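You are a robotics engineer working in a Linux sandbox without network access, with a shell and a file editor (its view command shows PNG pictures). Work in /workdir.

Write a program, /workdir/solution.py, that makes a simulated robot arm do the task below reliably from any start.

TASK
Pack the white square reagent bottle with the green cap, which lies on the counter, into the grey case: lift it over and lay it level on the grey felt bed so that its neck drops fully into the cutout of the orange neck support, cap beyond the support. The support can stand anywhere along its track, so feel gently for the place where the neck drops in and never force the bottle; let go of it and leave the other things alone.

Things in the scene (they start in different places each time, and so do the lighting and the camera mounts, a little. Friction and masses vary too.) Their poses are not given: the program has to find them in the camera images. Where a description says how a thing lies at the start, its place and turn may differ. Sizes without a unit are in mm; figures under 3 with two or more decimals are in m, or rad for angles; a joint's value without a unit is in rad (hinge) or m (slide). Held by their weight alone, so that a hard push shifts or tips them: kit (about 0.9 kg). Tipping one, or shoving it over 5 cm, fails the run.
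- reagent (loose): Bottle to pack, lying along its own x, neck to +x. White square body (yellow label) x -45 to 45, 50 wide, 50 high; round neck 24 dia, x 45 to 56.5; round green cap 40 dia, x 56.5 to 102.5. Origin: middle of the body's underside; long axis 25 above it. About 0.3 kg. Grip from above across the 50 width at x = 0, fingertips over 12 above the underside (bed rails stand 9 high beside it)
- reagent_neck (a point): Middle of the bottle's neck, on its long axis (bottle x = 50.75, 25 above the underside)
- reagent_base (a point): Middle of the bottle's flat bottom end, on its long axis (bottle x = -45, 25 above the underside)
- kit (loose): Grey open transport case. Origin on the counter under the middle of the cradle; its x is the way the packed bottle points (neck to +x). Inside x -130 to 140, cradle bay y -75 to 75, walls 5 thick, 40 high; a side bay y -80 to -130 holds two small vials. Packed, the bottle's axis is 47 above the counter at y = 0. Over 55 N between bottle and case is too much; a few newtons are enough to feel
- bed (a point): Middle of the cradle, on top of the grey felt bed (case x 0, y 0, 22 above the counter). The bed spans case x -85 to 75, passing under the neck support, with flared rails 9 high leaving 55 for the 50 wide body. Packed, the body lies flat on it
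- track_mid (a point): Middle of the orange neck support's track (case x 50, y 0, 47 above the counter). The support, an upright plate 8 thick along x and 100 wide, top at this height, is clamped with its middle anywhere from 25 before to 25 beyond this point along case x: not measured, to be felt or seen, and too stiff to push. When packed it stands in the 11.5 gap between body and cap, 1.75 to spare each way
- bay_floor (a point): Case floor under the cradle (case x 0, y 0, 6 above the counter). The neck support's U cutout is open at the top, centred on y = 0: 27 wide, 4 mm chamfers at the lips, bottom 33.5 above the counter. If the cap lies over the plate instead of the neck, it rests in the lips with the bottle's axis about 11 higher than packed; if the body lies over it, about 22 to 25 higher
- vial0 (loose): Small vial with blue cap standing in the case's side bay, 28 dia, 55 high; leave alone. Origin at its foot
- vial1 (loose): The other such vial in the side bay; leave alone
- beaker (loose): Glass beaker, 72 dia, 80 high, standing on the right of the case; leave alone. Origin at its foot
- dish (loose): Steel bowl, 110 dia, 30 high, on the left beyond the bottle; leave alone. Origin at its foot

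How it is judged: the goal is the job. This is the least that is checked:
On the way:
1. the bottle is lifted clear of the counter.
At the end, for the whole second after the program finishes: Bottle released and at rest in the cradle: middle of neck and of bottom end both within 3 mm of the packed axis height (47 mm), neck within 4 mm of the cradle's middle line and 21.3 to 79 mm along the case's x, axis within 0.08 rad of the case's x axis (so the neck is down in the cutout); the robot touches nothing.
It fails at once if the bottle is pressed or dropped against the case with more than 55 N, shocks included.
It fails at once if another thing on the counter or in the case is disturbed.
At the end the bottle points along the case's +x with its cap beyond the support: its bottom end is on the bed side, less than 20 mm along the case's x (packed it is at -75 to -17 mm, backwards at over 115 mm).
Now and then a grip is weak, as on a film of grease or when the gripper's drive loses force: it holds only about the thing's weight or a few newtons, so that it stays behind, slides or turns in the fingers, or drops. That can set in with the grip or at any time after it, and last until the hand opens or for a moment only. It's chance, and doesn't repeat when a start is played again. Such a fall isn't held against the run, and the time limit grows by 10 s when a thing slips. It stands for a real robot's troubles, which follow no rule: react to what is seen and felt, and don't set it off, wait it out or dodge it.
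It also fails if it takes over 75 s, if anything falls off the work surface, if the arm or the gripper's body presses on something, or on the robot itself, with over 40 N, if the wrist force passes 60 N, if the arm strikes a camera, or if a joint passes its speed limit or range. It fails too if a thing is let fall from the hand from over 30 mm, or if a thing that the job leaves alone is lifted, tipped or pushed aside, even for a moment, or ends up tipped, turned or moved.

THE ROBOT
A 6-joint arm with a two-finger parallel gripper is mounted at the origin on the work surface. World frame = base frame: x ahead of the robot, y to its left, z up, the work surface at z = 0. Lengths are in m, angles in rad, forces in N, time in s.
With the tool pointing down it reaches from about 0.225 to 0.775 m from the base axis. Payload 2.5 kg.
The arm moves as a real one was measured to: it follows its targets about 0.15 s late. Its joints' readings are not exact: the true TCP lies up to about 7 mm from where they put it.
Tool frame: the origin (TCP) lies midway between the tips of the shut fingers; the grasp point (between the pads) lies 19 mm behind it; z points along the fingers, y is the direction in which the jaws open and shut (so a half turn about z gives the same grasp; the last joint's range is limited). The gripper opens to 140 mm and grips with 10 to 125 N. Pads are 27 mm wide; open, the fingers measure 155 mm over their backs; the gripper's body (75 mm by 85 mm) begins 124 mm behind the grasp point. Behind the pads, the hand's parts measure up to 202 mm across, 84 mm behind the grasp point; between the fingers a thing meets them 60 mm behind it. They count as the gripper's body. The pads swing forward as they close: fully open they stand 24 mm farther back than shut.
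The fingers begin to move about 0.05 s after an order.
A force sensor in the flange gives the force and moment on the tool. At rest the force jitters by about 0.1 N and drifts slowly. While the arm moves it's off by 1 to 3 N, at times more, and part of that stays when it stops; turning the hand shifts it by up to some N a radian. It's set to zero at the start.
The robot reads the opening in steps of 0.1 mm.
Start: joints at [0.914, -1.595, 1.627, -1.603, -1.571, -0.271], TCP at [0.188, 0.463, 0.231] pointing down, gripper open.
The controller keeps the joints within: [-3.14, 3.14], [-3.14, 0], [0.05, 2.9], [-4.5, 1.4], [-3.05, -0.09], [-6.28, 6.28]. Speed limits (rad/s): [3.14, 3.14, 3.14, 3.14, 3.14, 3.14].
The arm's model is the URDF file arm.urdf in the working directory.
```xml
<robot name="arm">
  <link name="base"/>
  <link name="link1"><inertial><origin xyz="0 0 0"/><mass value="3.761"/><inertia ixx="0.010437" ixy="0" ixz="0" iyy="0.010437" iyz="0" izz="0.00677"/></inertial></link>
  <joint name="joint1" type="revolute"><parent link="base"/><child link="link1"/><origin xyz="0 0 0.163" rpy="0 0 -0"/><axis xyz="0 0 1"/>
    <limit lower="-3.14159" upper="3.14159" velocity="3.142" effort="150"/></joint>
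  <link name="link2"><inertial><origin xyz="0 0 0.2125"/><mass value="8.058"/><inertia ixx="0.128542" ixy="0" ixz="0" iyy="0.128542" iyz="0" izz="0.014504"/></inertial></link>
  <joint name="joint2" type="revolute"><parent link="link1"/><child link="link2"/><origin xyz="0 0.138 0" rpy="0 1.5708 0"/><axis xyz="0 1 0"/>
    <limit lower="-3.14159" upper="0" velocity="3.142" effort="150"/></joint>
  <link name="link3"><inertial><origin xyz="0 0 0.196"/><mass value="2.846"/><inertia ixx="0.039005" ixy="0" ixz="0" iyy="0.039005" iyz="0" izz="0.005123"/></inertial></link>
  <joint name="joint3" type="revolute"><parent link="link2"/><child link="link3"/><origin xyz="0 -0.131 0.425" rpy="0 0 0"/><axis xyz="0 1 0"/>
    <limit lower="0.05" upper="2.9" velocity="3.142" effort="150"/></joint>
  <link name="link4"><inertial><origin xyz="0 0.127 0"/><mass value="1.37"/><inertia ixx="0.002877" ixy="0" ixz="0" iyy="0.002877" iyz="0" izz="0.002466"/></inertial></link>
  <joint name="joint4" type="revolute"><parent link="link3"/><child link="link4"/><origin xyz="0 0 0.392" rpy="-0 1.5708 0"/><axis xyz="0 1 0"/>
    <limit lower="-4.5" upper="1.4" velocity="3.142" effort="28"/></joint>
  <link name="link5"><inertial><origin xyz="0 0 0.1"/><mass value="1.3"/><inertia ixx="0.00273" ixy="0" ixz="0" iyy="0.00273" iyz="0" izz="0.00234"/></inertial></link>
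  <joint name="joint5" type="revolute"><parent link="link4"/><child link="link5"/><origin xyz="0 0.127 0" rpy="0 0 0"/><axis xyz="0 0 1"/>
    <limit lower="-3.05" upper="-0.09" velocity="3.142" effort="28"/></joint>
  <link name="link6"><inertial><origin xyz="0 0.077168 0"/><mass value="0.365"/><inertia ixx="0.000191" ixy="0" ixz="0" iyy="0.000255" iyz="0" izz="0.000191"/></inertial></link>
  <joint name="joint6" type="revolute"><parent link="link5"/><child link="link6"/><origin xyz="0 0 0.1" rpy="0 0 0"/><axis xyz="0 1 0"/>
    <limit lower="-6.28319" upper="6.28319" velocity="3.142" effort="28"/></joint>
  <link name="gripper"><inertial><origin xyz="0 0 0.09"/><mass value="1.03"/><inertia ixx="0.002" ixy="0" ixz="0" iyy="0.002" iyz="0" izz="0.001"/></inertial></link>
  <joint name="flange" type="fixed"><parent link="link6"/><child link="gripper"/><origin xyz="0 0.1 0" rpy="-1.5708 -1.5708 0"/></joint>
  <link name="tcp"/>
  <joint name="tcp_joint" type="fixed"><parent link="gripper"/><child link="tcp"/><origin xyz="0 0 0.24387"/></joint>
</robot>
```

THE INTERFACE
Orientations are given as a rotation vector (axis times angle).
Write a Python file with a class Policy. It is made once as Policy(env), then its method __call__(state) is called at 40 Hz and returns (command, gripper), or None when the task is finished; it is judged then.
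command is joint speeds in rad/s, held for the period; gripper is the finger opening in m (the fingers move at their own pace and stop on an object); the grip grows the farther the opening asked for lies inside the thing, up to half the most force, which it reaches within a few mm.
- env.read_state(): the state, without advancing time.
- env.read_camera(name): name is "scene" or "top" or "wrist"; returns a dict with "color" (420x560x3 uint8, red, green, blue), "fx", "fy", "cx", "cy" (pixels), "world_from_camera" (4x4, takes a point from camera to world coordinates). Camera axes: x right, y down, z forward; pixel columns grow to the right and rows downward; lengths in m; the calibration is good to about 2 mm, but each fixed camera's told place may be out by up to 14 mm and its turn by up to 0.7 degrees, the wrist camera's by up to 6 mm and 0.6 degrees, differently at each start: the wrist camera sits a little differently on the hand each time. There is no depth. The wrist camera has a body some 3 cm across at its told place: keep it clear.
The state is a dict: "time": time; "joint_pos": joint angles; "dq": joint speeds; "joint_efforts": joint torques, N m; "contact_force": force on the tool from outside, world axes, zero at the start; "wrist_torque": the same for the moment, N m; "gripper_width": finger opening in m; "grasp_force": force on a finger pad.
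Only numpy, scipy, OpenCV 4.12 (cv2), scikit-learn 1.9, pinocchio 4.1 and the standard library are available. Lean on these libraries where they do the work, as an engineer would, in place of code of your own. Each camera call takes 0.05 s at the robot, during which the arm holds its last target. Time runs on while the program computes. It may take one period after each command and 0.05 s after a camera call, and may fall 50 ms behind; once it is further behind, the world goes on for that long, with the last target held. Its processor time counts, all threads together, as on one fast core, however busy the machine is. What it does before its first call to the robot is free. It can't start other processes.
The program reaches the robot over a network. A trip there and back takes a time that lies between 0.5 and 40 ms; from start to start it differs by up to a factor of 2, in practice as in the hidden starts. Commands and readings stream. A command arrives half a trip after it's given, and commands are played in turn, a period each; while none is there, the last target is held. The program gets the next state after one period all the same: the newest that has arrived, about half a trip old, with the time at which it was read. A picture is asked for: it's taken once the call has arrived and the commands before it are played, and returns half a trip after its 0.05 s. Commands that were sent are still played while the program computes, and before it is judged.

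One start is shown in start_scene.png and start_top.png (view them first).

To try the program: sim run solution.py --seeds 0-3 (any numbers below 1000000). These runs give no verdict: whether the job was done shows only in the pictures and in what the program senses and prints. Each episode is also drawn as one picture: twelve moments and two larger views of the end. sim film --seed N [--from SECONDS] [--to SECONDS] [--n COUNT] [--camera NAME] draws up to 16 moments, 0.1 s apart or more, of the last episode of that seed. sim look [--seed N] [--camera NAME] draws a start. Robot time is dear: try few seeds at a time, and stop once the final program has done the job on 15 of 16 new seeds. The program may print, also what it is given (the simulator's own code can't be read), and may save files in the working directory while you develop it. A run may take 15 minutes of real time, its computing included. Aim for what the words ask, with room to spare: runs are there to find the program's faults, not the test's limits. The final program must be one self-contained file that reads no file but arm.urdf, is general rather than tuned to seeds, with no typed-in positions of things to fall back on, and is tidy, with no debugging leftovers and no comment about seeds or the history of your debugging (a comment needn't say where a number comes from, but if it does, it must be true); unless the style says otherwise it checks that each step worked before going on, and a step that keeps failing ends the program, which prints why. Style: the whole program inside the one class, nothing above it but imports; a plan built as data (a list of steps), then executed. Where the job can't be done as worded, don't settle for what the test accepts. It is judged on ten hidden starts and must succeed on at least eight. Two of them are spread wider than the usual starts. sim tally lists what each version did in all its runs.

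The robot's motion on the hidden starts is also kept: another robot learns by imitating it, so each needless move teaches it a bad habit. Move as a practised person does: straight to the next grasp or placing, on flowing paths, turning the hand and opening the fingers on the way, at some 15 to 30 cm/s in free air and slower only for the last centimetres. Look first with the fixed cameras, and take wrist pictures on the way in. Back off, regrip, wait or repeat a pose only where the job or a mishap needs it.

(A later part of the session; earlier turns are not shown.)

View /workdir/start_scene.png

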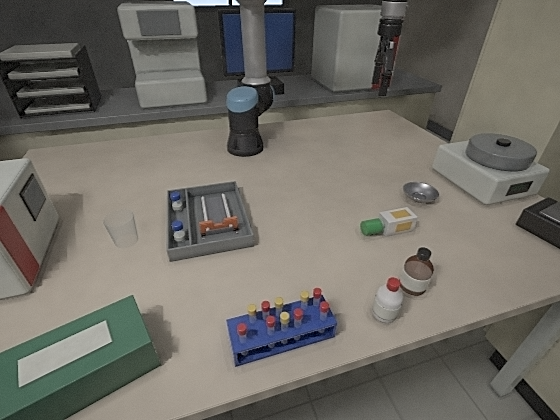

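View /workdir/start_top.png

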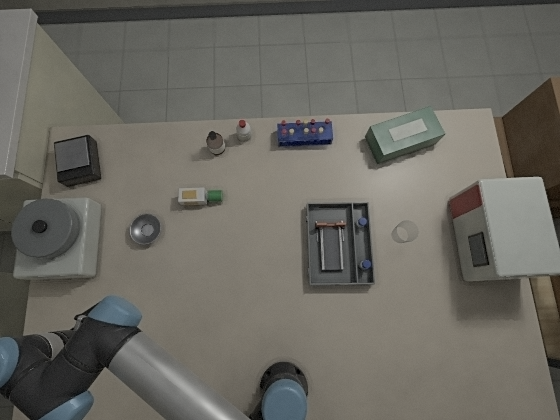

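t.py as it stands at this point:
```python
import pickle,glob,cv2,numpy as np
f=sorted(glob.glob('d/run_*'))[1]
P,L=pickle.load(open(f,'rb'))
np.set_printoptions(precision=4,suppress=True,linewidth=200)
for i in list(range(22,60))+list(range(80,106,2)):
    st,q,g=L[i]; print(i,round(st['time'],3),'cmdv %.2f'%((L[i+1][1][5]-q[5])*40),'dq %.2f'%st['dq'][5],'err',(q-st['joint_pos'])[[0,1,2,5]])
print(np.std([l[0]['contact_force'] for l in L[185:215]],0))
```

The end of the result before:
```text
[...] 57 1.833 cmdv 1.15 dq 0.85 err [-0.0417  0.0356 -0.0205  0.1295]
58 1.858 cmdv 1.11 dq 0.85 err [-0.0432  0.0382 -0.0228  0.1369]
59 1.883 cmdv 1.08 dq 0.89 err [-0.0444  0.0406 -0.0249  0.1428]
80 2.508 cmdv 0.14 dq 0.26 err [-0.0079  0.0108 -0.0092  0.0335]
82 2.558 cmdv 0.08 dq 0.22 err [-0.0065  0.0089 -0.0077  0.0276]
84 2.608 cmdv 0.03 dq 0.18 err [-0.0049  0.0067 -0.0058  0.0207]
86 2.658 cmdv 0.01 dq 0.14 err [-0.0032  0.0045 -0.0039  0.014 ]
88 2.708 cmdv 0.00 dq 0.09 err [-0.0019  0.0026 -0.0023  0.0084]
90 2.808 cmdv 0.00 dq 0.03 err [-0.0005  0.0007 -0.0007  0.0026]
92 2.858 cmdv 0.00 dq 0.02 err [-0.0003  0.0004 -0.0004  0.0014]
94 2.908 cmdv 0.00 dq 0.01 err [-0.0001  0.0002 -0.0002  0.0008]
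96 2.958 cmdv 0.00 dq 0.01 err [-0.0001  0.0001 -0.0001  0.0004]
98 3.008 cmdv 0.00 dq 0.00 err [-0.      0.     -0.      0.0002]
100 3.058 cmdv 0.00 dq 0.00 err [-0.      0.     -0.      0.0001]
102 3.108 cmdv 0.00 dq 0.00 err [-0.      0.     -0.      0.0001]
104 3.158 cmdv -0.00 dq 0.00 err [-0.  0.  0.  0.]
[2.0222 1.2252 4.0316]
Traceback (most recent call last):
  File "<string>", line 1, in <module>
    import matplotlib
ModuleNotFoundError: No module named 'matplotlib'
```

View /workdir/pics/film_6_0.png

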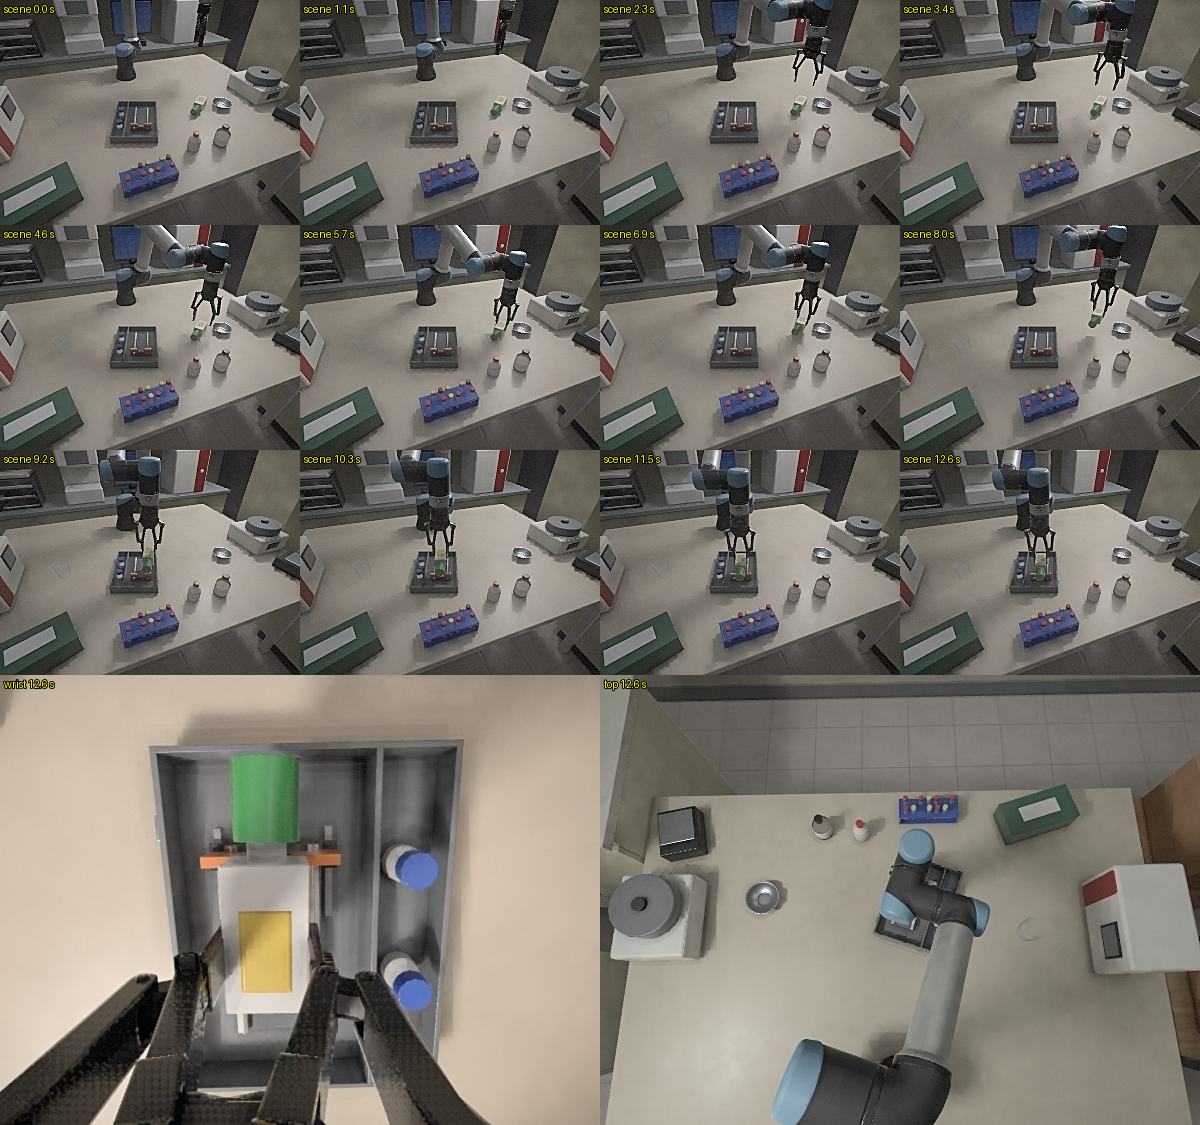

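```bash
cd /workdir; cat > vis.txt <<'E'
    # ------------------------------------------------------------------ edge models

    def _edges(self, start, end, outward, faces, colour, creases=False, pitch=0.004):
        """Samples of one straight edge, as rows of: point, tangent, outward direction, the
        normals of the two faces that meet there, colour filter, whether it shows as a crease."""
        start, end = np.array(start, float), np.array(end, float)
        length = np.linalg.norm(end - start)
        count = max(1, round(length / pitch))
        points = np.linspace(start, end, 2 * count + 1)[1::2]
        rest = np.r_[(end - start) / length, outward, faces[0], faces[1], colour, creases]
        return np.c_[points, np.tile(rest, (count, 1))]

    def _rectangle(self, centre, half_u, half_v, colour, flat):
        """The outline of a flat patch, or of a box face whose normal is u x v."""
        centre, half_u, half_v = (np.array(a, float) for a in (centre, half_u, half_v))
        normal = np.cross(half_u, half_v)
        normal /= np.linalg.norm(normal)
        rows = []
        for side, along in ((half_u, half_v), (-half_u, half_v), (half_v, half_u), (-half_v, half_u)):
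            out = side / np.linalg.norm(side)
            outward, other = (out, np.zeros(3)) if flat else (out + normal, out)
            rows.append(self._edges(centre + side - along, centre + side + along, outward,
                                    (normal, other), colour, creases=not flat))
        return np.vstack(rows)

    def _model_bottle(self):
        """Origin on the long axis in the middle of the body, neck to +x."""
        x = np.array([1.0, 0, 0])
        rows = []
        for normal in self._ring(4):
            across = np.cross(normal, x)
            rows.append(self._rectangle(self.HALF * normal, self.BODY_END * x, self.HALF * across,
                                        self.ANY, flat=False))
            rows.append(self._rectangle((self.HALF + self.LABEL_RISE) * normal + self.LABEL_X * x,
                                        self.LABEL_HALF[0] * x, self.LABEL_HALF[1] * across,
                                        self.YELLOW, flat=True))
        ring = self._ring(32)
        for before, here, after in zip(np.roll(ring, 1, 0), ring, np.roll(ring, -1, 0)):
            rim, next_rim = self.CAP_RADIUS * here, self.CAP_RADIUS * after
            rows.append(self._edges(rim + self.CAP_X[0] * x, rim + self.CAP_X[1] * x, here,
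                                    (before + here, here + after), self.GREEN, pitch=0.003))
            for end, way in zip(self.CAP_X, (-x, x)):
                rows.append(self._edges(rim + end * x, next_rim + end * x, way + (here + after) / 2,
                                        (way, here + after), self.GREEN))
        return np.vstack(rows)

    def _model_case(self):
        """Origin in the middle of the support's top edge, where the packed neck lies. The long
        walls are modelled only over the stretch they cover wherever the support stands."""
        up, y = np.array([0, 0, 1.0]), np.array([0, 1.0, 0])
        rows = [self._rectangle((0, side * 0.03375, 0), (0.004, 0, 0), (0, 0.01625, 0),
                                self.ORANGE, flat=False) for side in (1, -1)]
        rows = [r[np.abs(r[:, 1]) > 0.021] for r in rows] * 3
        for wall in (0.0775, -0.0775, -0.1325):
            for side in (1, -1):
                edge = wall + side * 0.0025
                outer = edge > 0.079 or edge < -0.134
                rows.append(self._edges((-0.155, edge, -0.007), (0.065, edge, -0.007), side * y,
                                        (up, np.zeros(3)), self.ANY if outer else self.BRIGHT, pitch=0.007))
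        return np.vstack(rows)

    def _model_fingertips(self):
        """Outline of the fully open pads against the counter, in the tool frame."""
        rows = []
        for side in (1, -1):
            y, z, seen = side * 0.070, -0.024, ((0, 0, -1), (0, 0, 0))
            rows += [self._edges((-0.011, y, z), (0.011, y, z), (0, -side, 0), seen, self.DARK, pitch=0.002),
                     self._edges((0.0135, y + side * 0.001, z), (0.0135, y + side * 0.005, z), (1, 0, 0),
                                 seen, self.DARK, pitch=0.0005)]
        return np.vstack(rows)

    @staticmethod
    def _ring(count):
        angles = np.arange(count) * 2 * np.pi / count
        return np.c_[np.zeros(count), np.sin(angles), np.cos(angles)]

    # ------------------------------------------------------------------ vision

    def _view(self, shot):
        return SimpleNamespace(
            image=cv2.GaussianBlur(shot["color"].astype(np.float32), (0, 0), 0.6),
            focal=np.array([shot["fx"], shot["fy"]]), centre=np.array([shot["cx"], shot["cy"]]),
            pose=pin.SE3(np.array(shot["world_from_camera"], float)),
            hidden=np.zeros(shot["color"].shape[:2], np.uint8), hand=None)

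    @staticmethod
    def _project(view, pose, points):
        seen = view.pose.actInv(pose)
        local = points @ seen.rotation.T + seen.translation
        return local[..., :2] / np.maximum(local[..., 2:], 0.01) * view.focal + view.centre

    @staticmethod
    def _sample(image, pixels):
        return cv2.remap(image, pixels.astype(np.float32), None, cv2.INTER_LINEAR,
                         borderMode=cv2.BORDER_REPLICATE)

    def _hide(self, view, pose, box):
        """Marks the pixels covered by a box, given by its x, y and z ranges, as not to be used."""
        pixels = self._project(view, pose, np.array(list(product(*box))))
        cv2.fillConvexPoly(view.hidden, cv2.convexHull(np.int32(pixels)), 1)

    def _visible_edges(self, view, model, pose):
        """The samples that can be seen: points, pixels, outward image normals, colour filters."""
        to_camera = pose.actInv(view.pose.translation) - model[:, :3]
        first, second = (np.sum(to_camera * model[:, i:i + 3], 1) > 0 for i in (9, 12))
        keep = (first ^ second) | (first & second & (model[:, 18] > 0))
        rows, crease = model[keep], (first & second)[keep]
        pixels = self._project(view, pose, rows[:, :3])
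        along, outward = (self._project(view, pose, rows[:, :3] + 1e-4 * rows[:, i:i + 3]) - pixels
                          for i in (3, 6))
        normals = along[:, ::-1] * [1, -1] / (np.linalg.norm(along, axis=1, keepdims=True) + 1e-12)
        normals *= np.where(np.sum(normals * outward, 1) < 0, -1, 1)[:, None]
        colours = np.where(crease[:, None], 0, rows[:, 15:18])
        keep = np.all((pixels > 3) & (pixels < np.array(view.hidden.shape[::-1]) - 4), 1)
        keep[keep] = view.hidden[tuple(np.int32(pixels[keep, ::-1]).T)] == 0
        return rows[keep, :3], pixels[keep], normals[keep], colours[keep]

    def _edge_strength(self, view, pixels, normals, colours, reach):
        """How strongly each sample's edge shows at every pixel step along its normal."""
        steps = np.arange(-reach - 0.5, reach + 1)
        profile = self._sample(view.image, pixels[:, None] + normals[:, None] * steps[:, None])
        fall = profile[:, :-1] - profile[:, 1:]
        return np.where(colours.any(1)[:, None], np.maximum(np.einsum("nsc,nc->ns", fall, colours), 0),
                        np.linalg.norm(fall, axis=2) / 2)

    def _fit(self, view, model, guess, spread, search=0):
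        """Fits an edge model to a picture. `spread` says how far each of the six pose coordinates
        is likely to be from `guess`; `search` is the image shift to try first, in pixels.
        Returns the pose and the share of its edges that were found."""
        pose, share = guess.copy(), 0.0
        for stage, window in enumerate((5.0, 3.0, 2.0, 1.5, 1.5)):
            points, pixels, normals, colours = self._visible_edges(view, model, pose)
            if len(points) < 20:
                return guess, 0.0
            shifting = search if stage == 0 else 0
            reach = int(1.42 * shifting + 2 * window + 2)
            strength = self._edge_strength(view, pixels, normals, colours, reach)
            clarity = strength / (strength + self.EDGE_CONTRAST)
            index, hued = np.arange(len(points)), colours.any(1) & (np.abs(colours.sum(1)) < 0.01)
            expected = np.zeros(len(points))
            if shifting:
                shifts = np.array(list(product(range(-shifting, shifting + 1, 2), repeat=2))) @ normals.T
                votes = maximum_filter1d(clarity, 3)[index, np.int32(shifts + reach + 0.5)]
                expected = shifts[np.argmax(votes @ np.where(hued, 3.0, 1.0))]
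            nearness = np.exp(-0.5 * ((np.arange(-reach, reach + 1) - expected[:, None]) / window) ** 2)
            peaks = (strength >= maximum_filter1d(strength, 3)) * clarity * nearness
            best = 1 + np.argmax(peaks[:, 1:-1], 1)
            left, middle, right = (strength[index, best + i] for i in (-1, 0, 1))
            offset = best - reach + np.clip((right - left) / (4 * middle - 2 * (left + right) + 1e-6), -0.5, 0.5)
            jacobian = np.array([np.sum((self._project(view, pose * pin.exp6(1e-5 * unit), points) - pixels)
                                        * normals, 1) / 1e-5 for unit in np.eye(6)]).T
            drift = pin.log6(guess.actInv(pose)).vector
            error = offset - expected
            for _ in range(4):
                weight = clarity[index, best] / (1 + (2 * error / window) ** 2)
                step = np.linalg.lstsq(np.vstack([jacobian * weight[:, None], np.diag(1 / np.array(spread))]),
                                       np.r_[offset * weight, -drift / spread], rcond=None)[0]
                error = offset - jacobian @ step
            pose = pose * pin.exp6(step)
            found = (np.abs(error) < 1.0) & (middle > self.EDGE_CONTRAST / 2)
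            share = np.average(found, weights=np.where(hued, 3.0, 1.0))
        return pose, share
E
cat > head.txt <<'E'
from itertools import product
from types import SimpleNamespace
import cv2, numpy as np, pinocchio as pin
from scipy.ndimage import maximum_filter1d
class V:
    HALF,BODY_END,CAP_RADIUS,CAP_X=.025,.045,.02,(.0565,.1025)
    LABEL_X,LABEL_HALF,LABEL_RISE=-.007,(.025,.0155),.0005
    ANY,GREEN,YELLOW,ORANGE,BRIGHT,DARK=(0,0,0),(-.5,1,-.5),(.5,.5,-1),(1,-.5,-.5),(.33,.33,.33),(-.33,-.33,-.33)
    EDGE_CONTRAST=6.
E
cat head.txt vis.txt > v.py
cat > t.py <<'E'
from v import *
import pickle,glob,time
np.set_printoptions(precision=2,suppress=True,linewidth=200)
v=V(); B=v._model_bottle(); K=v._model_case(); F=v._model_fingertips()
m=pin.buildModelFromUrdf('arm.urdf'); d=m.createData()
def fk(q): pin.framesForwardKinematics(m,d,np.array(q)); return d.oMf[m.getFrameId('tcp')].copy()
def P6(p): return np.r_[p.translation*1e3,np.degrees(pin.rpy.matrixToRpy(p.rotation))]
def mk(x,y,z,a): return pin.SE3(pin.rpy.rpyToMatrix(0,0,a),np.array([x,y,z]))
def draw(w,items,box,S=4):
    im=cv2.resize(np.uint8(w.image[...,::-1]),None,fx=S,fy=S,interpolation=cv2.INTER_CUBIC)
    for M,p in items:
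        for u in v._visible_edges(w,M,p)[1]: cv2.circle(im,tuple(np.int32((u+.5)*S)),1,(0,0,255),-1)
    return im[box[1]*S:box[3]*S,box[0]*S:box[2]*S]
out=[]
for f,b0,k0 in zip(sorted(glob.glob('d/run_*')),[mk(.55,.264,.025,.53),mk(.527,.315,.025,-.92)],[mk(.55,-.146,.047,.31),mk(.609,-.07,.047,-.356)]):
    P,L=pickle.load(open(f,'rb'))
    w=v._view(P[2][2]); T=fk(P[2][3]['joint_pos']); C=T.actInv(w.pose)
    p,s=v._fit(w,F,T,[.005]*3+[1e-4,1e-4,.01],16); print('fing',P6(T.actInv(p)),s)
    fix=w.pose.actInv(T*p.actInv(w.pose)); fi=draw(w,[(F,p)],(100,230,440,300))
    w=v._view(P[0][2]); b,s=v._fit(w,B,b0,[.02,.02,1e-4,1e-4,1e-4,.2],4); print('top',P6(b),s)
    k,s=v._fit(w,K,k0,[.02,.02,1e-4,1e-4,1e-4,.2],4); print('top',P6(k),s)
    for i in range(6,31):
        if P[i][0]!='wrist': continue
        w=v._view(P[i][2]); w.hand=w.pose*C.inverse(); w.pose=w.pose*fix; g=P[i][3]['gripper_width']/2
        for sd in(1,-1):
            v._hide(w,w.hand,((-.015,.015),(sd*(g-.001),sd*(g+.01)),(-.07,0)))
            v._hide(w,w.hand,((-.02,.02),(sd*(g-.002),sd*(g+.045)),(-.15,-.065)))
        t=time.process_time()
        if i<18:
            p,s=v._fit(w,B,b,[.02,.02,.01,.01,.01,.1],36); print(i,P6(p),round(s,2),P6(w.hand.actInv(p)),round(time.process_time()-t,3)); h=w.hand.actInv(p)
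        else:
            p,s=v._fit(w,B,w.hand*h,[.01,.003,.01,.01,.1,.01],8); print(i,'held',P6(w.hand.actInv(p)),round(s,2),end=' ')
            if i==30: bi=draw(w,[(B,p)],(150,0,490,340))
            v._hide(w,p,((-.047,.047),(-.027,.027),(-.025,.027)));v._hide(w,p,((.045,.104),(-.021,.021),(-.01,.015)))
            kk,s=v._fit(w,K,k,[.02,.02,.01,.01,.01,.1],36); print(P6(kk),round(s,2),round(time.process_time()-t,3))
            if i==30: out.append(np.vstack([fi,draw(w,[(K,kk)],(150,0,490,340))//2+bi//2]))
cv2.imwrite('m.png',np.hstack(out))
E
python t.py
```

View /workdir/m.png

```text
fing [-2.54 -3.99 -1.85  0.    0.   -0.33] 1.0
top [548.04 272.78  25.     0.     0.    29.98] 0.6523809523809524
top [ 555.1  -146.1    47.      0.     -0.     18.13] 0.783068783068783
6 [563.43 257.04  16.86  -0.25   0.04  29.09] 0.81 [ 35.68 271.87 175.95 179.75  -0.06  24.45] 0.052
7 [562.53 257.96  17.71  -0.18  -0.05  29.27] 0.74 [ 50.06 172.86 151.9  179.82   0.04  15.6 ] 0.049
8 [561.15 259.16  19.99  -0.3    0.05  29.04] 0.69 [ 39.1   87.68 129.03 179.7   -0.05   8.18] 0.046
9 [560.52 259.75  20.96   0.06   0.09  29.19] 0.74 [  20.69   36.07  114.52 -179.94   -0.08    3.04] 0.047
10 [560.75 260.11  22.21  -0.02  -0.04  29.16] 0.75 [ 12.07  17.95 108.2  179.98   0.05   1.21] 0.033
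11 [560.79 260.11  22.36  -0.07  -0.03  29.2 ] 0.79 [ 11.15  16.34 107.64 179.93   0.03   1.  ] 0.047
12 [560.66 260.05  22.09  -0.09  -0.06  29.22] 0.76 [ 10.66  15.56 104.7  179.92   0.03   1.01] 0.048
13 [560.69 259.86  22.31  -0.02  -0.01  29.25] 0.79 [  9.11   9.52  76.52 179.98   0.     1.2 ] 0.064
14 [560.84 259.73  22.69  -0.05  -0.05  29.27] 0.81 [  7.79   3.3   44.86 179.95   0.03   1.4 ] 0.061
15 [560.88 259.53  23.01  -0.1    0.17  29.37] 0.81 [  7.71   3.47  21.26 179.91  -0.18   1.31] 0.064
16 [560.97 259.36  23.36  -0.03   0.22  29.36] 0.77 [  7.84   3.69  -1.31 179.97  -0.22   1.31] 0.06
17 [560.11 262.92  24.33  -0.05   0.15  29.31] 0.65 [  8.47   0.06  -1.76 179.97  -0.23   1.37] 0.048
18 held [  8.48   0.12  -1.91 179.92  -0.58   1.27] 0.7 [ 555.1  -146.1    47.      0.     -0.     18.13] 0.0 0.018
19 held [   8.32   -0.03   -1.48 -179.93   -0.73    1.22] 0.73 [ 551.93 -126.73   41.95   -0.02   -0.     17.63] 0.2 0.044
20 held [   8.31   -0.02   -1.46 -179.94   -0.78    1.21] 0.69 [ 555.1  -146.1    47.      0.     -0.     18.13] 0.0 0.031
21 held [   8.28   -0.04   -1.4  -179.92   -0.71    1.22] 0.72 [ 559.29 -159.11   52.14   -0.01   -0.01   17.55] 1.0 0.035
22 held [   8.3    -0.03   -1.49 -179.93   -0.77    1.25] 0.72 [ 568.44 -161.35   48.74    0.03    0.     17.79] 1.0 0.034
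23 held [   8.34    0.02   -1.66 -179.96   -0.75    1.26] 0.67 [ 551.22 -120.31   38.99    0.05    0.05   17.54] 0.32 0.06
24 held [   8.46    0.13   -2.03 -179.98   -0.74    1.23] 0.74 [ 552.64 -119.02   40.11    0.25    0.06   17.66] 0.46 0.044
25 held [  8.32   0.05  -1.75 179.91  -0.64   1.26] 0.76 [ 569.9  -166.27   48.69    0.03   -0.16   17.78] 0.99 0.036
26 held [  8.32  -0.05  -1.98 179.89  -0.36   1.29] 0.75 [ 570.08 -166.29   49.97    0.08   -0.1    17.76] 0.98 0.031
27 held [  8.31  -0.05  -1.48 179.86  -0.09   1.25] 0.78 [ 570.1  -166.5    49.57    0.03   -0.3    17.91] 1.0 0.025
30 held [  8.51   0.09  -2.51 179.91  -0.29   1.21] 0.79 [ 569.92 -166.67   49.61    0.08   -0.28   17.9 ] 0.96 0.057
fing [-3.26  1.42 -3.04  0.    0.   -0.48] 1.0
top [536.34 309.54  25.    -0.     0.   -52.  ] 0.7746031746031746
top [619.18 -74.04  47.     0.     0.   -19.82] 0.5291005291005291
6 [526.68 313.48  19.99   0.94   0.05 -52.01] 0.55 [ 158.92  162.79  172.83 -179.08   -0.04   73.29] 0.035
7 [526.87 314.04  21.91   0.04   0.17 -52.06] 0.68 [ 134.39   43.8   147.73 -179.97   -0.17   45.27] 0.025
8 [527.67 314.1   21.01  -0.07  -0.09 -52.2 ] 0.73 [ 65.53  -6.39 128.   179.93   0.09  20.57] 0.024
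9 [527.67 314.45  21.31  -0.16  -0.07 -52.28] 0.77 [ 15.59  -4.31 114.16 179.84   0.07   4.49] 0.033
10 [527.74 314.63  21.16  -0.07  -0.05 -52.25] 0.77 [ -1.08   3.24 109.25 179.93   0.05  -1.58] 0.025
11 [527.66 314.53  21.6   -0.2   -0.04 -52.28] 0.79 [ -2.49   4.31 108.4  179.79   0.04  -2.14] 0.025
12 [527.51 314.53  21.38  -0.2   -0.06 -52.24] 0.77 [ -1.94   4.26 104.97 179.77   0.05  -2.03] 0.033
13 [527.48 314.31  20.96  -0.07  -0.14 -52.2 ] 0.76 [  3.31   2.06  77.89 179.91   0.13  -0.98] 0.024
14 [527.36 314.01  21.11   0.    -0.09 -52.15] 0.7 [  8.95  -0.06  46.45 179.98   0.08   0.12] 0.025
15 [527.18 313.87  20.64  -0.04  -0.1  -51.99] 0.72 [  8.96   0.18  24.48 179.94   0.09  -0.04] 0.033
16 [527.12 313.75  20.97   0.01  -0.09 -51.95] 0.73 [   9.07    0.15    1.09 -179.99    0.09   -0.08] 0.028
17 [527.6  313.3   24.31   0.06   0.12 -51.75] 0.75 [   9.65    0.32   -1.93 -179.99   -0.13   -0.28] 0.017
18 held [   9.71    0.22   -2.18 -179.98    0.45   -0.47] 0.68 [619.18 -74.04  47.     0.     0.   -19.82] 0.0 0.014
19 held [   9.51    0.14   -1.64 -179.93    0.49   -0.55] 0.54 [619.18 -74.04  47.     0.     0.   -19.82] 0.0 0.009
20 held [   9.6     0.17   -1.85 -179.94    0.52   -0.53] 0.56 [619.18 -74.04  47.     0.     0.   -19.82] 0.0 0.009
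21 held [   9.55    0.07   -1.71 -179.95    0.51   -0.54] 0.61 [619.18 -74.04  47.     0.     0.   -19.82] 0.0 0.014
22 held [   9.28   -0.11   -1.04 -179.96    0.09   -0.41] 0.59 [620.12 -71.4   45.67   0.    -0.01 -19.64] 0.82 0.017
23 held [  9.46  -0.26  -1.62 179.97  -0.94   0.09] 0.65 [619.73 -72.51  43.73   0.03  -0.09 -19.72] 0.76 0.022
24 held [   9.77    0.2    -2.31 -179.84   -0.62   -0.16] 0.67 [607.84 -67.94  46.71   0.52  -0.35 -19.64] 0.93 0.029
25 held [   9.81   -0.     -2.54 -179.81   -0.57   -0.02] 0.82 [608.44 -68.22  48.6    0.43  -0.21 -19.73] 0.94 0.024
26 held [   9.71   -0.01   -3.24 -179.8    -1.      0.02] 0.78 [608.51 -68.42  49.     0.3   -0.25 -19.67] 0.91 0.029
27 held [  9.58  -0.1   -2.69 179.91  -1.18  -0.03] 0.89 [608.54 -68.53  49.16   0.35  -0.28 -19.67] 0.91 0.025
30 held [   9.7     0.03   -3.18 -179.96   -0.82   -0.07] 0.78 [608.32 -68.86  49.     0.38  -0.25 -19.66] 0.96 0.046
```

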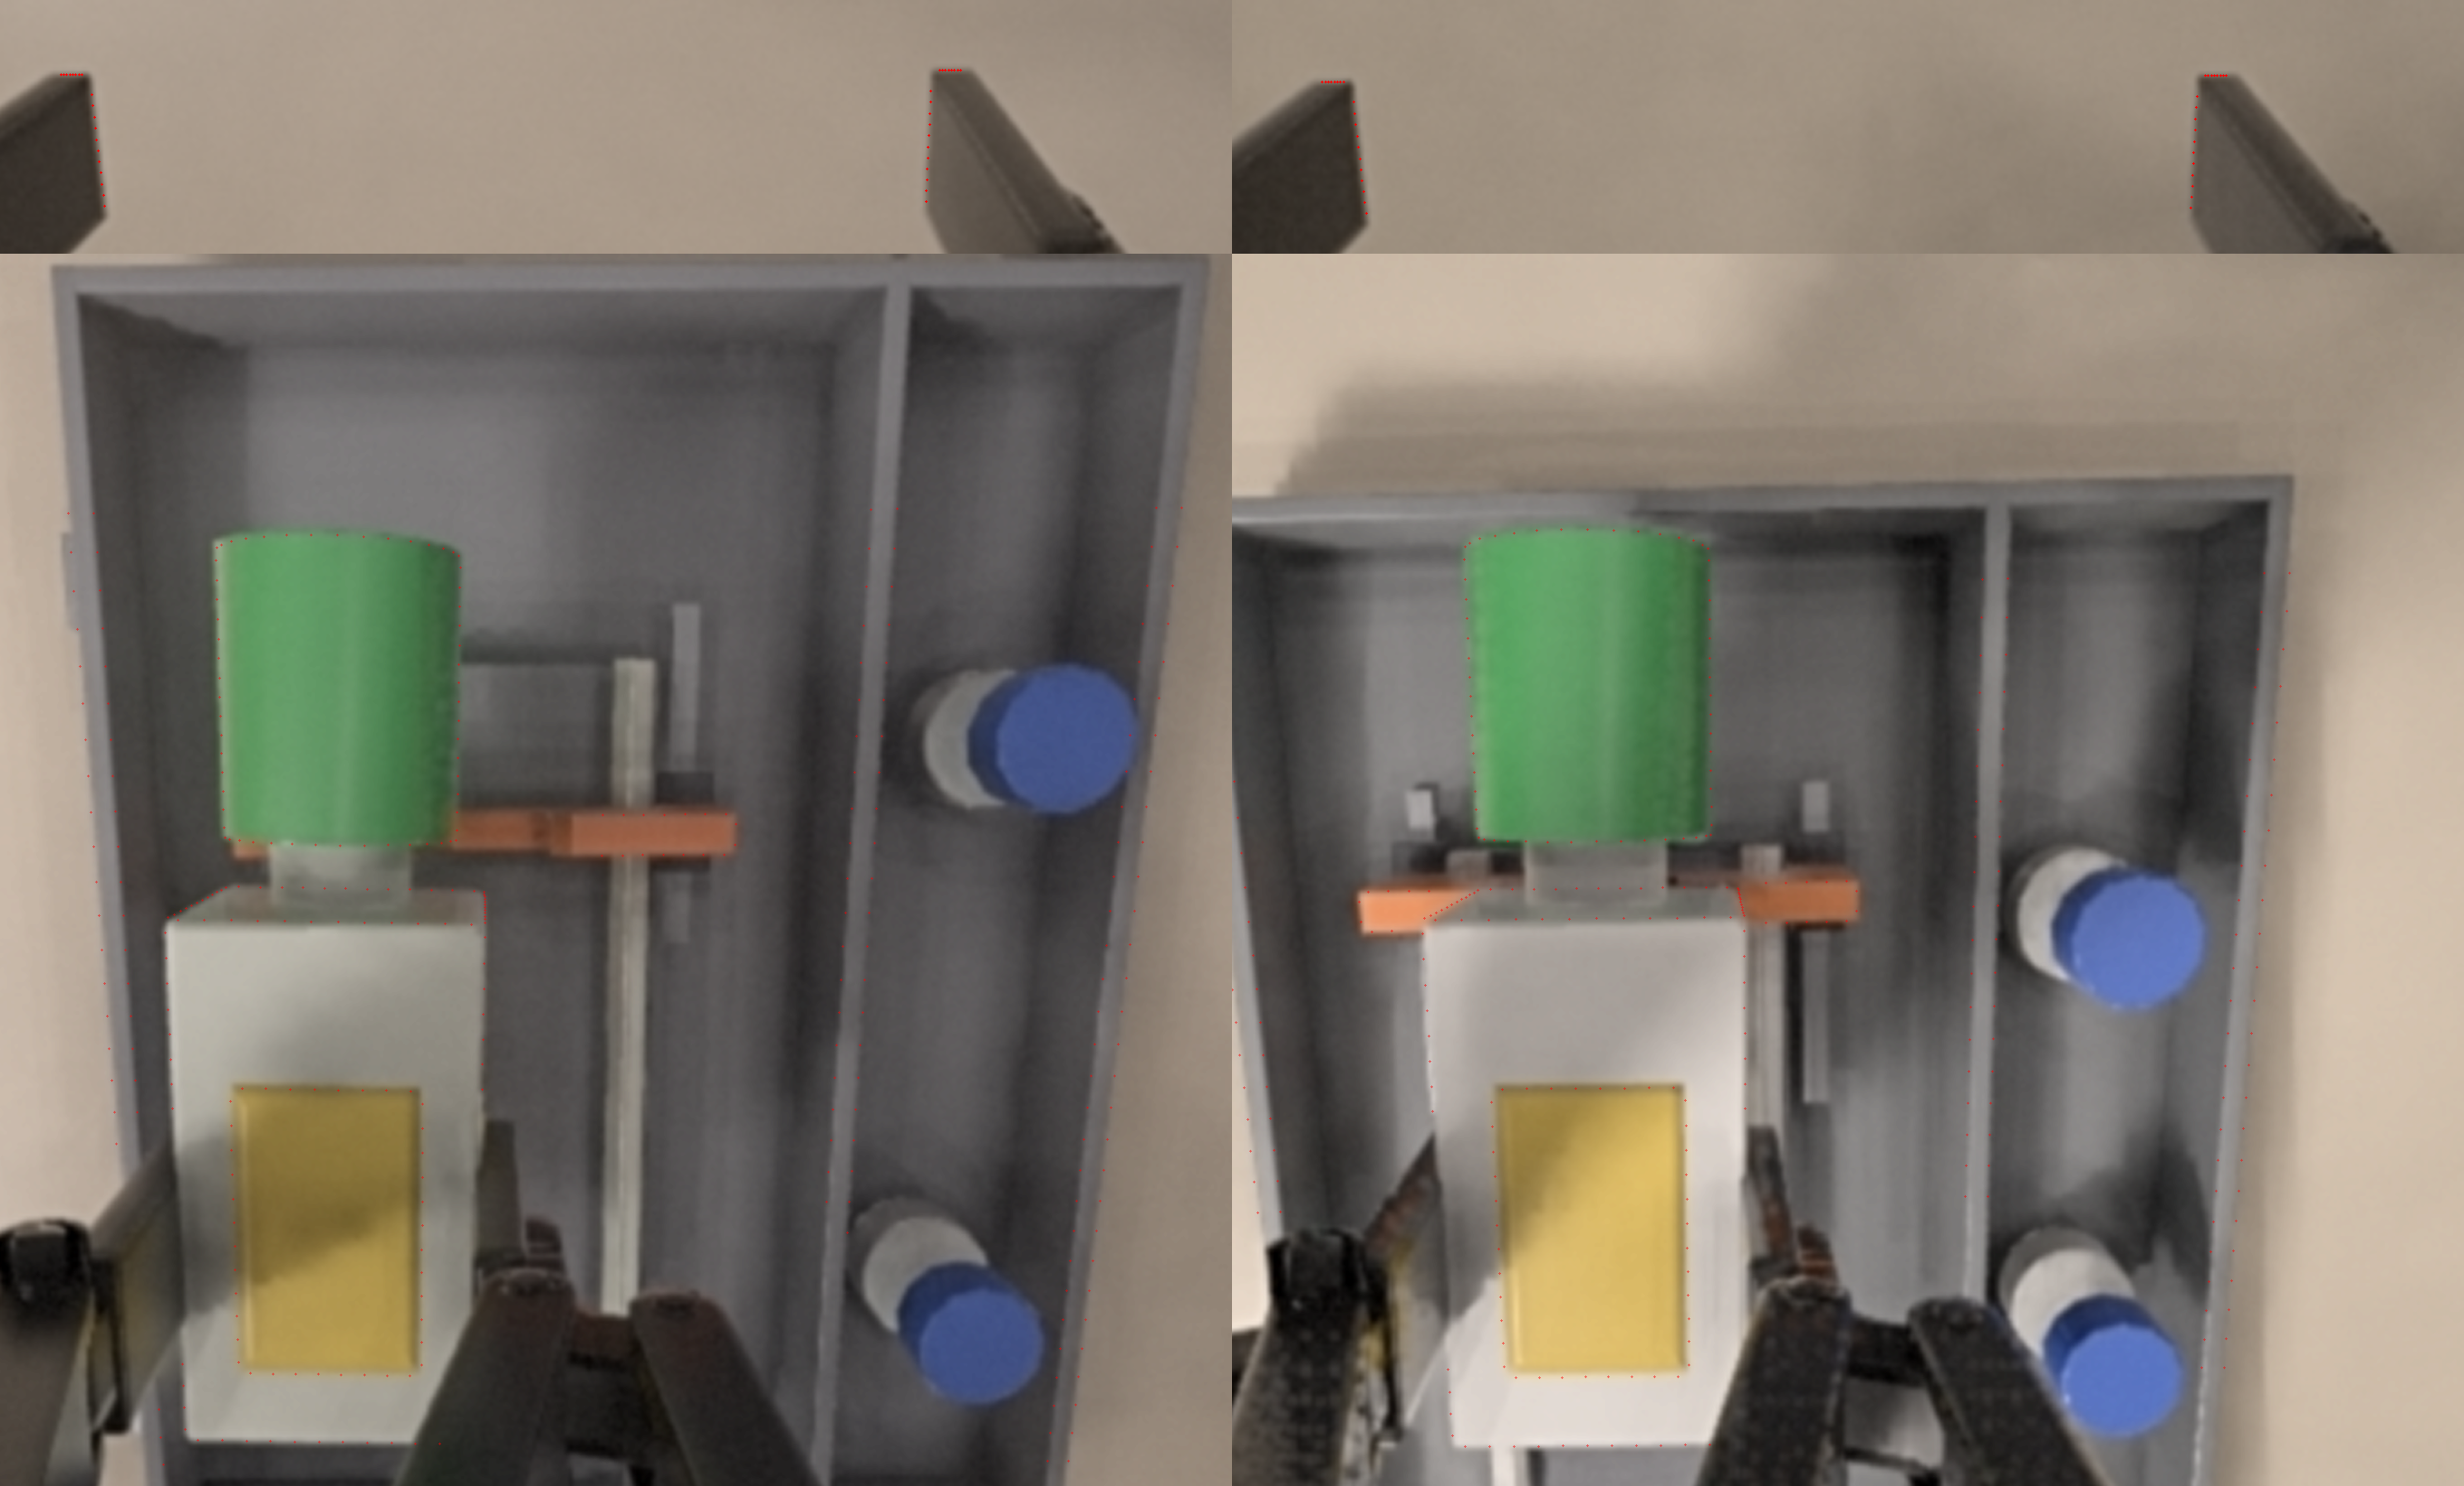

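```bash
cd /workdir; python - <<'E'
s=open('vis.txt').read()
a=s.index('    def _fit(')
s=s[:a]+'''    def _edge_jacobian(self, view, pose, points, pixels, normals):
        """Pixels that each edge sample moves along its normal per unit twist of the object."""
        seen = view.pose.actInv(pose)
        depth = points @ seen.rotation[2] + seen.translation[2]
        pull = np.c_[normals * view.focal, -np.sum(normals * (pixels - view.centre), 1)] / depth[:, None]
        pull = pull @ seen.rotation
        return np.c_[pull, np.cross(points, pull)]

    def _fit(self, view, model, guess, spread, search=0.0):
        """Fits an edge model to a picture. `spread` says how far each of the six pose coordinates
        is likely to be from `guess`; shifts of up to `search` along its x and y are tried first.
        Returns the pose and the share of its edges that were found."""
        pose, share = guess.copy(), 0.0
        for window in (4.0, 2.5, 1.5, 1.5):
            points, pixels, normals, colours = self._visible_edges(view, model, pose)
            if len(points) < 20:
                return guess, 0.0
            jacobian = self._edge_jacobian(view, pose, points, pixels, normals)
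            reach = int(search * np.abs(jacobian[:, :2]).sum(1).max() + 2 * window + 2)
            strength = self._edge_strength(view, pixels, normals, colours, reach)
            clarity = strength / (strength + self.EDGE_CONTRAST)
            hued = colours.any(1) & (np.abs(colours.sum(1)) < 0.01)
            index, worth, expected = np.arange(len(points)), np.where(hued, 3.0, 1.0), np.zeros(len(points))
            if search:
                grid = np.linspace(-search, search, min(reach // 3, 12) * 2 + 1)
                shifts = np.einsum("sk,nk->sn", np.array(list(product(grid, grid))), jacobian[:, :2])
                votes = maximum_filter1d(clarity, 5)[index, np.int32(shifts + reach + 0.5)]
                expected, search = shifts[np.argmax(np.sum(votes * worth, 1))], 0.0
            nearness = np.exp(-0.5 * ((np.arange(-reach, reach + 1) - expected[:, None]) / window) ** 2)
            peaks = (strength >= maximum_filter1d(strength, 3)) * clarity * nearness
            best = 1 + np.argmax(peaks[:, 1:-1], 1)
            left, middle, right = (strength[index, best + i] for i in (-1, 0, 1))
            bend = np.maximum(4 * middle - 2 * (left + right), 1e-6)
            offset = best - reach + np.clip((right - left) / bend, -0.5, 0.5)
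            drift, error = pin.log6(guess.actInv(pose)).vector, offset - expected
            for _ in range(4):
                weight = clarity[index, best] / (1 + (2 * error / window) ** 2)
                step = np.linalg.lstsq(np.vstack([jacobian * weight[:, None], np.diag(1 / np.array(spread))]),
                                       np.r_[offset * weight, -drift / spread], rcond=None)[0]
                error = offset - jacobian @ step
            pose = pose * pin.exp6(step)
            share = np.average((np.abs(error) < 1.0) & (middle > self.EDGE_CONTRAST / 2), weights=worth)
        self.dbg=(points,error,jacobian,colours,pixels,normals)
        return pose, share
'''
open('vis.txt','w').write(s)
t=open('t.py').read()
t=t.replace(',16)',',.01)').replace(',4); print',',.012); print').replace(',36)',',.035)').replace(',8);',',.004);')
open('t.py','w').write(t)
t=t.replace("            p,s=v._fit(w,B,b,[.02,.02,.01,.01,.01,.1],.035); print(i,","""            p,s=v._fit(w,B[B[:,17]!=-1],b,[.02,.02,.01,1e-3,1e-3,.1],.035)
            if i>=9:
                pts,px,n,c=v._visible_edges(w,B,p); J=v._edge_jacobian(w,p,pts,px,n); S=v._edge_strength(w,px,n,c,3); be=np.clip(S.argmax(1),1,5); ix=np.arange(len(S)); l,mi,r=[S[ix,be+j] for j in(-1,0,1)]
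                e=(be-3+np.clip((r-l)/(4*mi-2*(l+r)+1e-6),-.5,.5))/np.linalg.norm(J[:,:2],axis=1)*1e3
                for nm,mm in(('lab',(c[:,2]==-1)&(pts[:,2]>.025)),('cap',c[:,1]==1),('body',~c.any(1)&(pts[:,2]>.024))):
                    u=J[:,:2]/np.linalg.norm(J[:,:2],axis=1)[:,None]
                    print(nm,np.array([np.median(e[mm&(u@dd>.9)]) for dd in([1,0],[-1,0],[0,1],[0,-1])]),end=' ')
            print(i,""")
open('t2.py','w').write(t)
E
cat head.txt vis.txt > v.py; python t2.py 2>/dev/null| cut -c1-170
```

```text
fing [-2.53 -3.98 -1.85  0.    0.   -0.33] 1.0
top [548.03 272.8   25.     0.     0.    29.95] 0.6476190476190476
top [ 551.89 -147.3    47.      0.     -0.     17.98] 0.5185185185185185
6 [562.   258.23  18.98  -0.    -0.    28.83] 0.62 [ 35.79 270.02 173.83 179.99  -0.02  24.71] 0.009
7 [561.2  259.03  20.65  -0.    -0.    28.86] 0.53 [ 49.88 171.16 148.96 180.    -0.01  16.01] 0.008
8 [560.99 259.22  20.24  -0.01   0.    29.02] 0.57 [ 39.01  87.53 128.78 180.    -0.     8.2 ] 0.008
lab [ 0.8  -0.48 -0.66 -0.36] cap [ 1.5  -0.89 -0.14 -1.21] body [ 0.16  0.11 -0.06 -0.01] 9 [560.42 259.74  21.87   0.     0.    29.2 ] 0.6 [  20.59   36.03  113.61 -180
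lab [ 0.66 -0.45 -0.62 -0.37] cap [ 1.08 -0.69 -0.13 -1.16] body [-0.07  0.09 -0.02 -0.05] 10 [560.62 260.06  23.05  -0.    -0.    29.14] 0.65 [ 11.93  17.93 107.37 180. 
lab [ 0.6  -0.37 -0.53 -0.39] cap [ 1.04 -0.67 -0.14 -1.06] body [-0.15  0.13 -0.02 -0.05] 11 [560.62 260.04  22.85  -0.    -0.    29.2 ] 0.7 [ 10.96  16.32 107.15 180.  
lab [ 0.69 -0.42 -0.48 -0.42] cap [ 1.07 -0.66 -0.18 -1.31] body [-0.11  0.15 -0.03 -0.04] 12 [560.48 259.99  22.86  -0.    -0.    29.21] 0.67 [  10.48   15.52  103.92 -1
lab [ 0.52 -0.07 -0.44 -0.48] cap [ 1.07 -0.53 -0.06 -0.86] body [-0.06  0.3  -0.19 -0.09] 13 [560.65 259.83  22.72  -0.    -0.    29.25] 0.7 [   9.05    9.52   76.11 -18
lab [ 0.4   0.01 -0.35 -0.35] cap [ 1.05 -0.44 -0.1  -0.73] body [-0.26  0.57 -0.11 -0.07] 14 [560.77 259.69  22.99  -0.    -0.    29.26] 0.73 [   7.71    3.3    44.56 -1
lab [ 0.21  0.37 -0.25 -0.35] cap [ 1.01 -0.32 -0.11 -0.58] body [-0.16  0.82 -0.03 -0.07] 15 [560.87 259.58  22.79  -0.     0.    29.34] 0.73 [   7.72    3.42   21.48 -1
lab [ 0.37  0.17 -0.18 -0.43] cap [ 1.14 -0.24 -0.01 -0.66] body [-0.36  0.69 -0.09 -0.05] 16 [560.92 259.36  23.28  -0.     0.    29.32] 0.65 [  7.8    3.67  -1.23 180. 
lab [ 0.53 -0.47 -0.07 -0.82] cap [ 0.27 -0.01 -0.06 -0.87] body [-0.62 -0.1  -0.05  0.03] 17 [560.34 262.83  25.36  -0.    -0.    29.28] 0.7 [   8.63    0.26   -2.8  -17
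18 held [  8.49   0.11  -1.93 179.96  -0.56   1.28] 0.68 [ 551.89 -147.3    47.      0.     -0.     17.98] 0.0 0.005
19 held [   8.3    -0.05   -1.45 -179.88   -0.75    1.23] 0.72 [ 545.04 -128.48   42.37   -0.02   -0.     17.63] 0.41 0.008
20 held [   8.29   -0.04   -1.43 -179.9    -0.79    1.23] 0.71 [ 549.25 -136.1    39.28    0.02   -0.01   17.44] 0.24 0.008
21 held [   8.3    -0.05   -1.44 -179.89   -0.71    1.23] 0.72 [ 555.6  -158.88   53.49   -0.02   -0.01   17.51] 0.9 0.008
22 held [   8.3    -0.04   -1.48 -179.9    -0.77    1.26] 0.72 [ 570.57 -164.66   50.33    0.07   -0.03   17.96] 0.86 0.008
23 held [   8.34    0.01   -1.69 -179.93   -0.75    1.27] 0.66 [ 551.68 -107.87   50.06   -0.15    0.01   17.81] 0.44 0.011
24 held [   8.46    0.12   -2.05 -179.95   -0.73    1.24] 0.74 [ 569.55 -165.29   48.66    0.25   -0.23   17.85] 0.98 0.011
25 held [  8.31   0.03  -1.74 179.94  -0.65   1.27] 0.76 [ 569.9  -166.26   48.7     0.03   -0.16   17.78] 0.99 0.01
26 held [  8.3   -0.1   -1.92 179.93  -0.39   1.31] 0.76 [ 570.08 -166.3    49.99    0.1    -0.09   17.76] 0.98 0.011
27 held [  8.36   0.06  -2.05 179.92  -0.22   1.21] 0.76 [ 570.08 -166.5    49.56    0.02   -0.3    17.91] 1.0 0.01
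30 held [  8.51   0.08  -2.5  179.94  -0.28   1.21] 0.79 [ 569.92 -166.67   49.61    0.08   -0.28   17.9 ] 0.96 0.029
fing [-3.26  1.42 -3.04  0.    0.   -0.48] 1.0
top [544.36 315.27  25.    -0.     0.   -54.82] 0.4222222222222222
top [619.42 -74.02  47.     0.     0.   -19.78] 0.5343915343915344
6 [536.57 301.08  17.27   0.01   0.   -51.73] 0.54 [163.64 177.94 175.56 180.     0.    73.01] 0.008
7 [526.59 314.31  22.85   0.     0.   -52.07] 0.59 [134.08  43.57 146.78 179.99   0.    45.27] 0.007
8 [527.31 314.4   23.93  -0.    -0.   -52.19] 0.65 [ 65.06  -6.46 125.07 180.     0.    20.57] 0.008
lab [ 0.31 -0.23 -0.48 -0.35] cap [ 0.56 -0.28 -0.12 -1.93] body [-0.05  0.84 -0.21 -0.1 ] 9 [527.7  314.48  22.67  -0.    -0.   -52.41] 0.75 [  15.58   -4.35  112.8  -18
lab [ 0.12  0.33 -0.38 -0.23] cap [ 0.9  -0.29 -0.21 -1.79] body [-0.15  1.15 -0.13 -0.04] 10 [527.8  314.63  21.43  -0.    -0.   -52.35] 0.7 [  -1.05    3.19  108.99 -18
lab [ 0.51 -0.24 -0.58 -0.18] cap [ 0.68 -0.35 -0.16 -2.05] body [-0.16  0.48 -0.4  -0.12] 11 [527.82 314.52  23.22  -0.    -0.   -52.54] 0.75 [ -2.38   4.19 106.78 180. 
lab [ 0.38 -0.12 -0.55 -0.24] cap [ 0.77 -0.31 -0.07 -2.01] body [-0.16  0.76 -0.38 -0.13] 12 [527.66 314.54  22.71  -0.    -0.   -52.49] 0.73 [ -1.86   4.14 103.64 179.9
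lab [ 0.23  0.35 -0.48 -0.11] cap [ 0.87 -0.2  -0.15 -1.6 ] body [-0.17  1.02 -0.25 -0.05] 13 [527.57 314.31  21.92  -0.    -0.   -52.4 ] 0.67 [  3.36   1.99  76.93 179.9
lab [ 0.5  -0.03 -0.67  0.02] cap [ 0.73 -0.41  0.04 -1.6 ] body [-0.22  0.63 -0.6  -0.04] 14 [527.51 313.95  23.47   0.    -0.   -52.58] 0.62 [  9.09  -0.13  44.09 179.9
lab [ 0.27  0.83 -0.23 -0.08] cap [ 1.2  -0.36 -0.   -0.9 ] body [-0.2   1.38 -0.1  -0.03] 15 [527.18 313.85  21.48  -0.    -0.   -52.08] 0.68 [  8.98   0.2   23.64 179.9
lab [ 0.41  0.79 -0.23 -0.1 ] cap [ 1.28 -0.57 -0.07 -0.59] body [-0.15  1.29 -0.03 -0.04] 16 [527.03 313.73  21.72   0.    -0.   -51.98] 0.65 [   9.03    0.23    0.34 -1
lab [ 0.66 -0.23  0.06 -0.9 ] cap [ 0.3  -0.27 -0.73 -0.34] body [-0.39  0.05 -0.15 -0.05] 17 [527.45 313.24  24.68   0.    -0.   -51.54] 0.72 [  9.61   0.47  -2.3  179.9
18 held [  9.72   0.27  -2.21 179.96   0.47  -0.54] 0.68 [619.42 -74.02  47.     0.     0.   -19.78] 0.0 0.005
19 held [  9.57   0.21  -1.79 180.     0.51  -0.62] 0.56 [619.42 -74.02  47.     0.     0.   -19.78] 0.0 0.005
20 held [  9.62   0.23  -1.91 179.99   0.56  -0.62] 0.58 [619.42 -74.02  47.     0.     0.   -19.78] 0.0 0.005
21 held [  9.61   0.15  -1.85 179.98   0.58  -0.64] 0.6 [619.42 -74.02  47.     0.     0.   -19.78] 0.0 0.005
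22 held [  9.32  -0.04  -1.13 179.96   0.15  -0.49] 0.58 [619.42 -74.02  47.     0.     0.   -19.78] 0.0 0.006
23 held [  9.49  -0.16  -1.65 179.95  -0.91  -0.11] 0.71 [619.93 -72.58  43.71   0.03  -0.09 -19.71] 0.74 0.008
24 held [   9.79    0.26   -2.31 -179.84   -0.61   -0.34] 0.69 [607.86 -67.93  46.72   0.53  -0.35 -19.64] 0.93 0.011
25 held [   9.83    0.11   -2.46 -179.88   -0.46   -0.17] 0.78 [608.43 -68.22  48.59   0.43  -0.21 -19.73] 0.94 0.01
26 held [   9.72    0.02   -3.25 -179.85   -1.01   -0.03] 0.77 [608.51 -68.41  48.99   0.3   -0.25 -19.67] 0.91 0.011
27 held [  9.61  -0.04  -2.76 179.86  -1.19  -0.08] 0.86 [608.54 -68.53  49.15   0.35  -0.28 -19.67] 0.91 0.011
30 held [  9.71   0.07  -3.22 179.98  -0.87  -0.13] 0.79 [608.33 -68.85  48.99   0.37  -0.25 -19.66] 0.96 0.022
```

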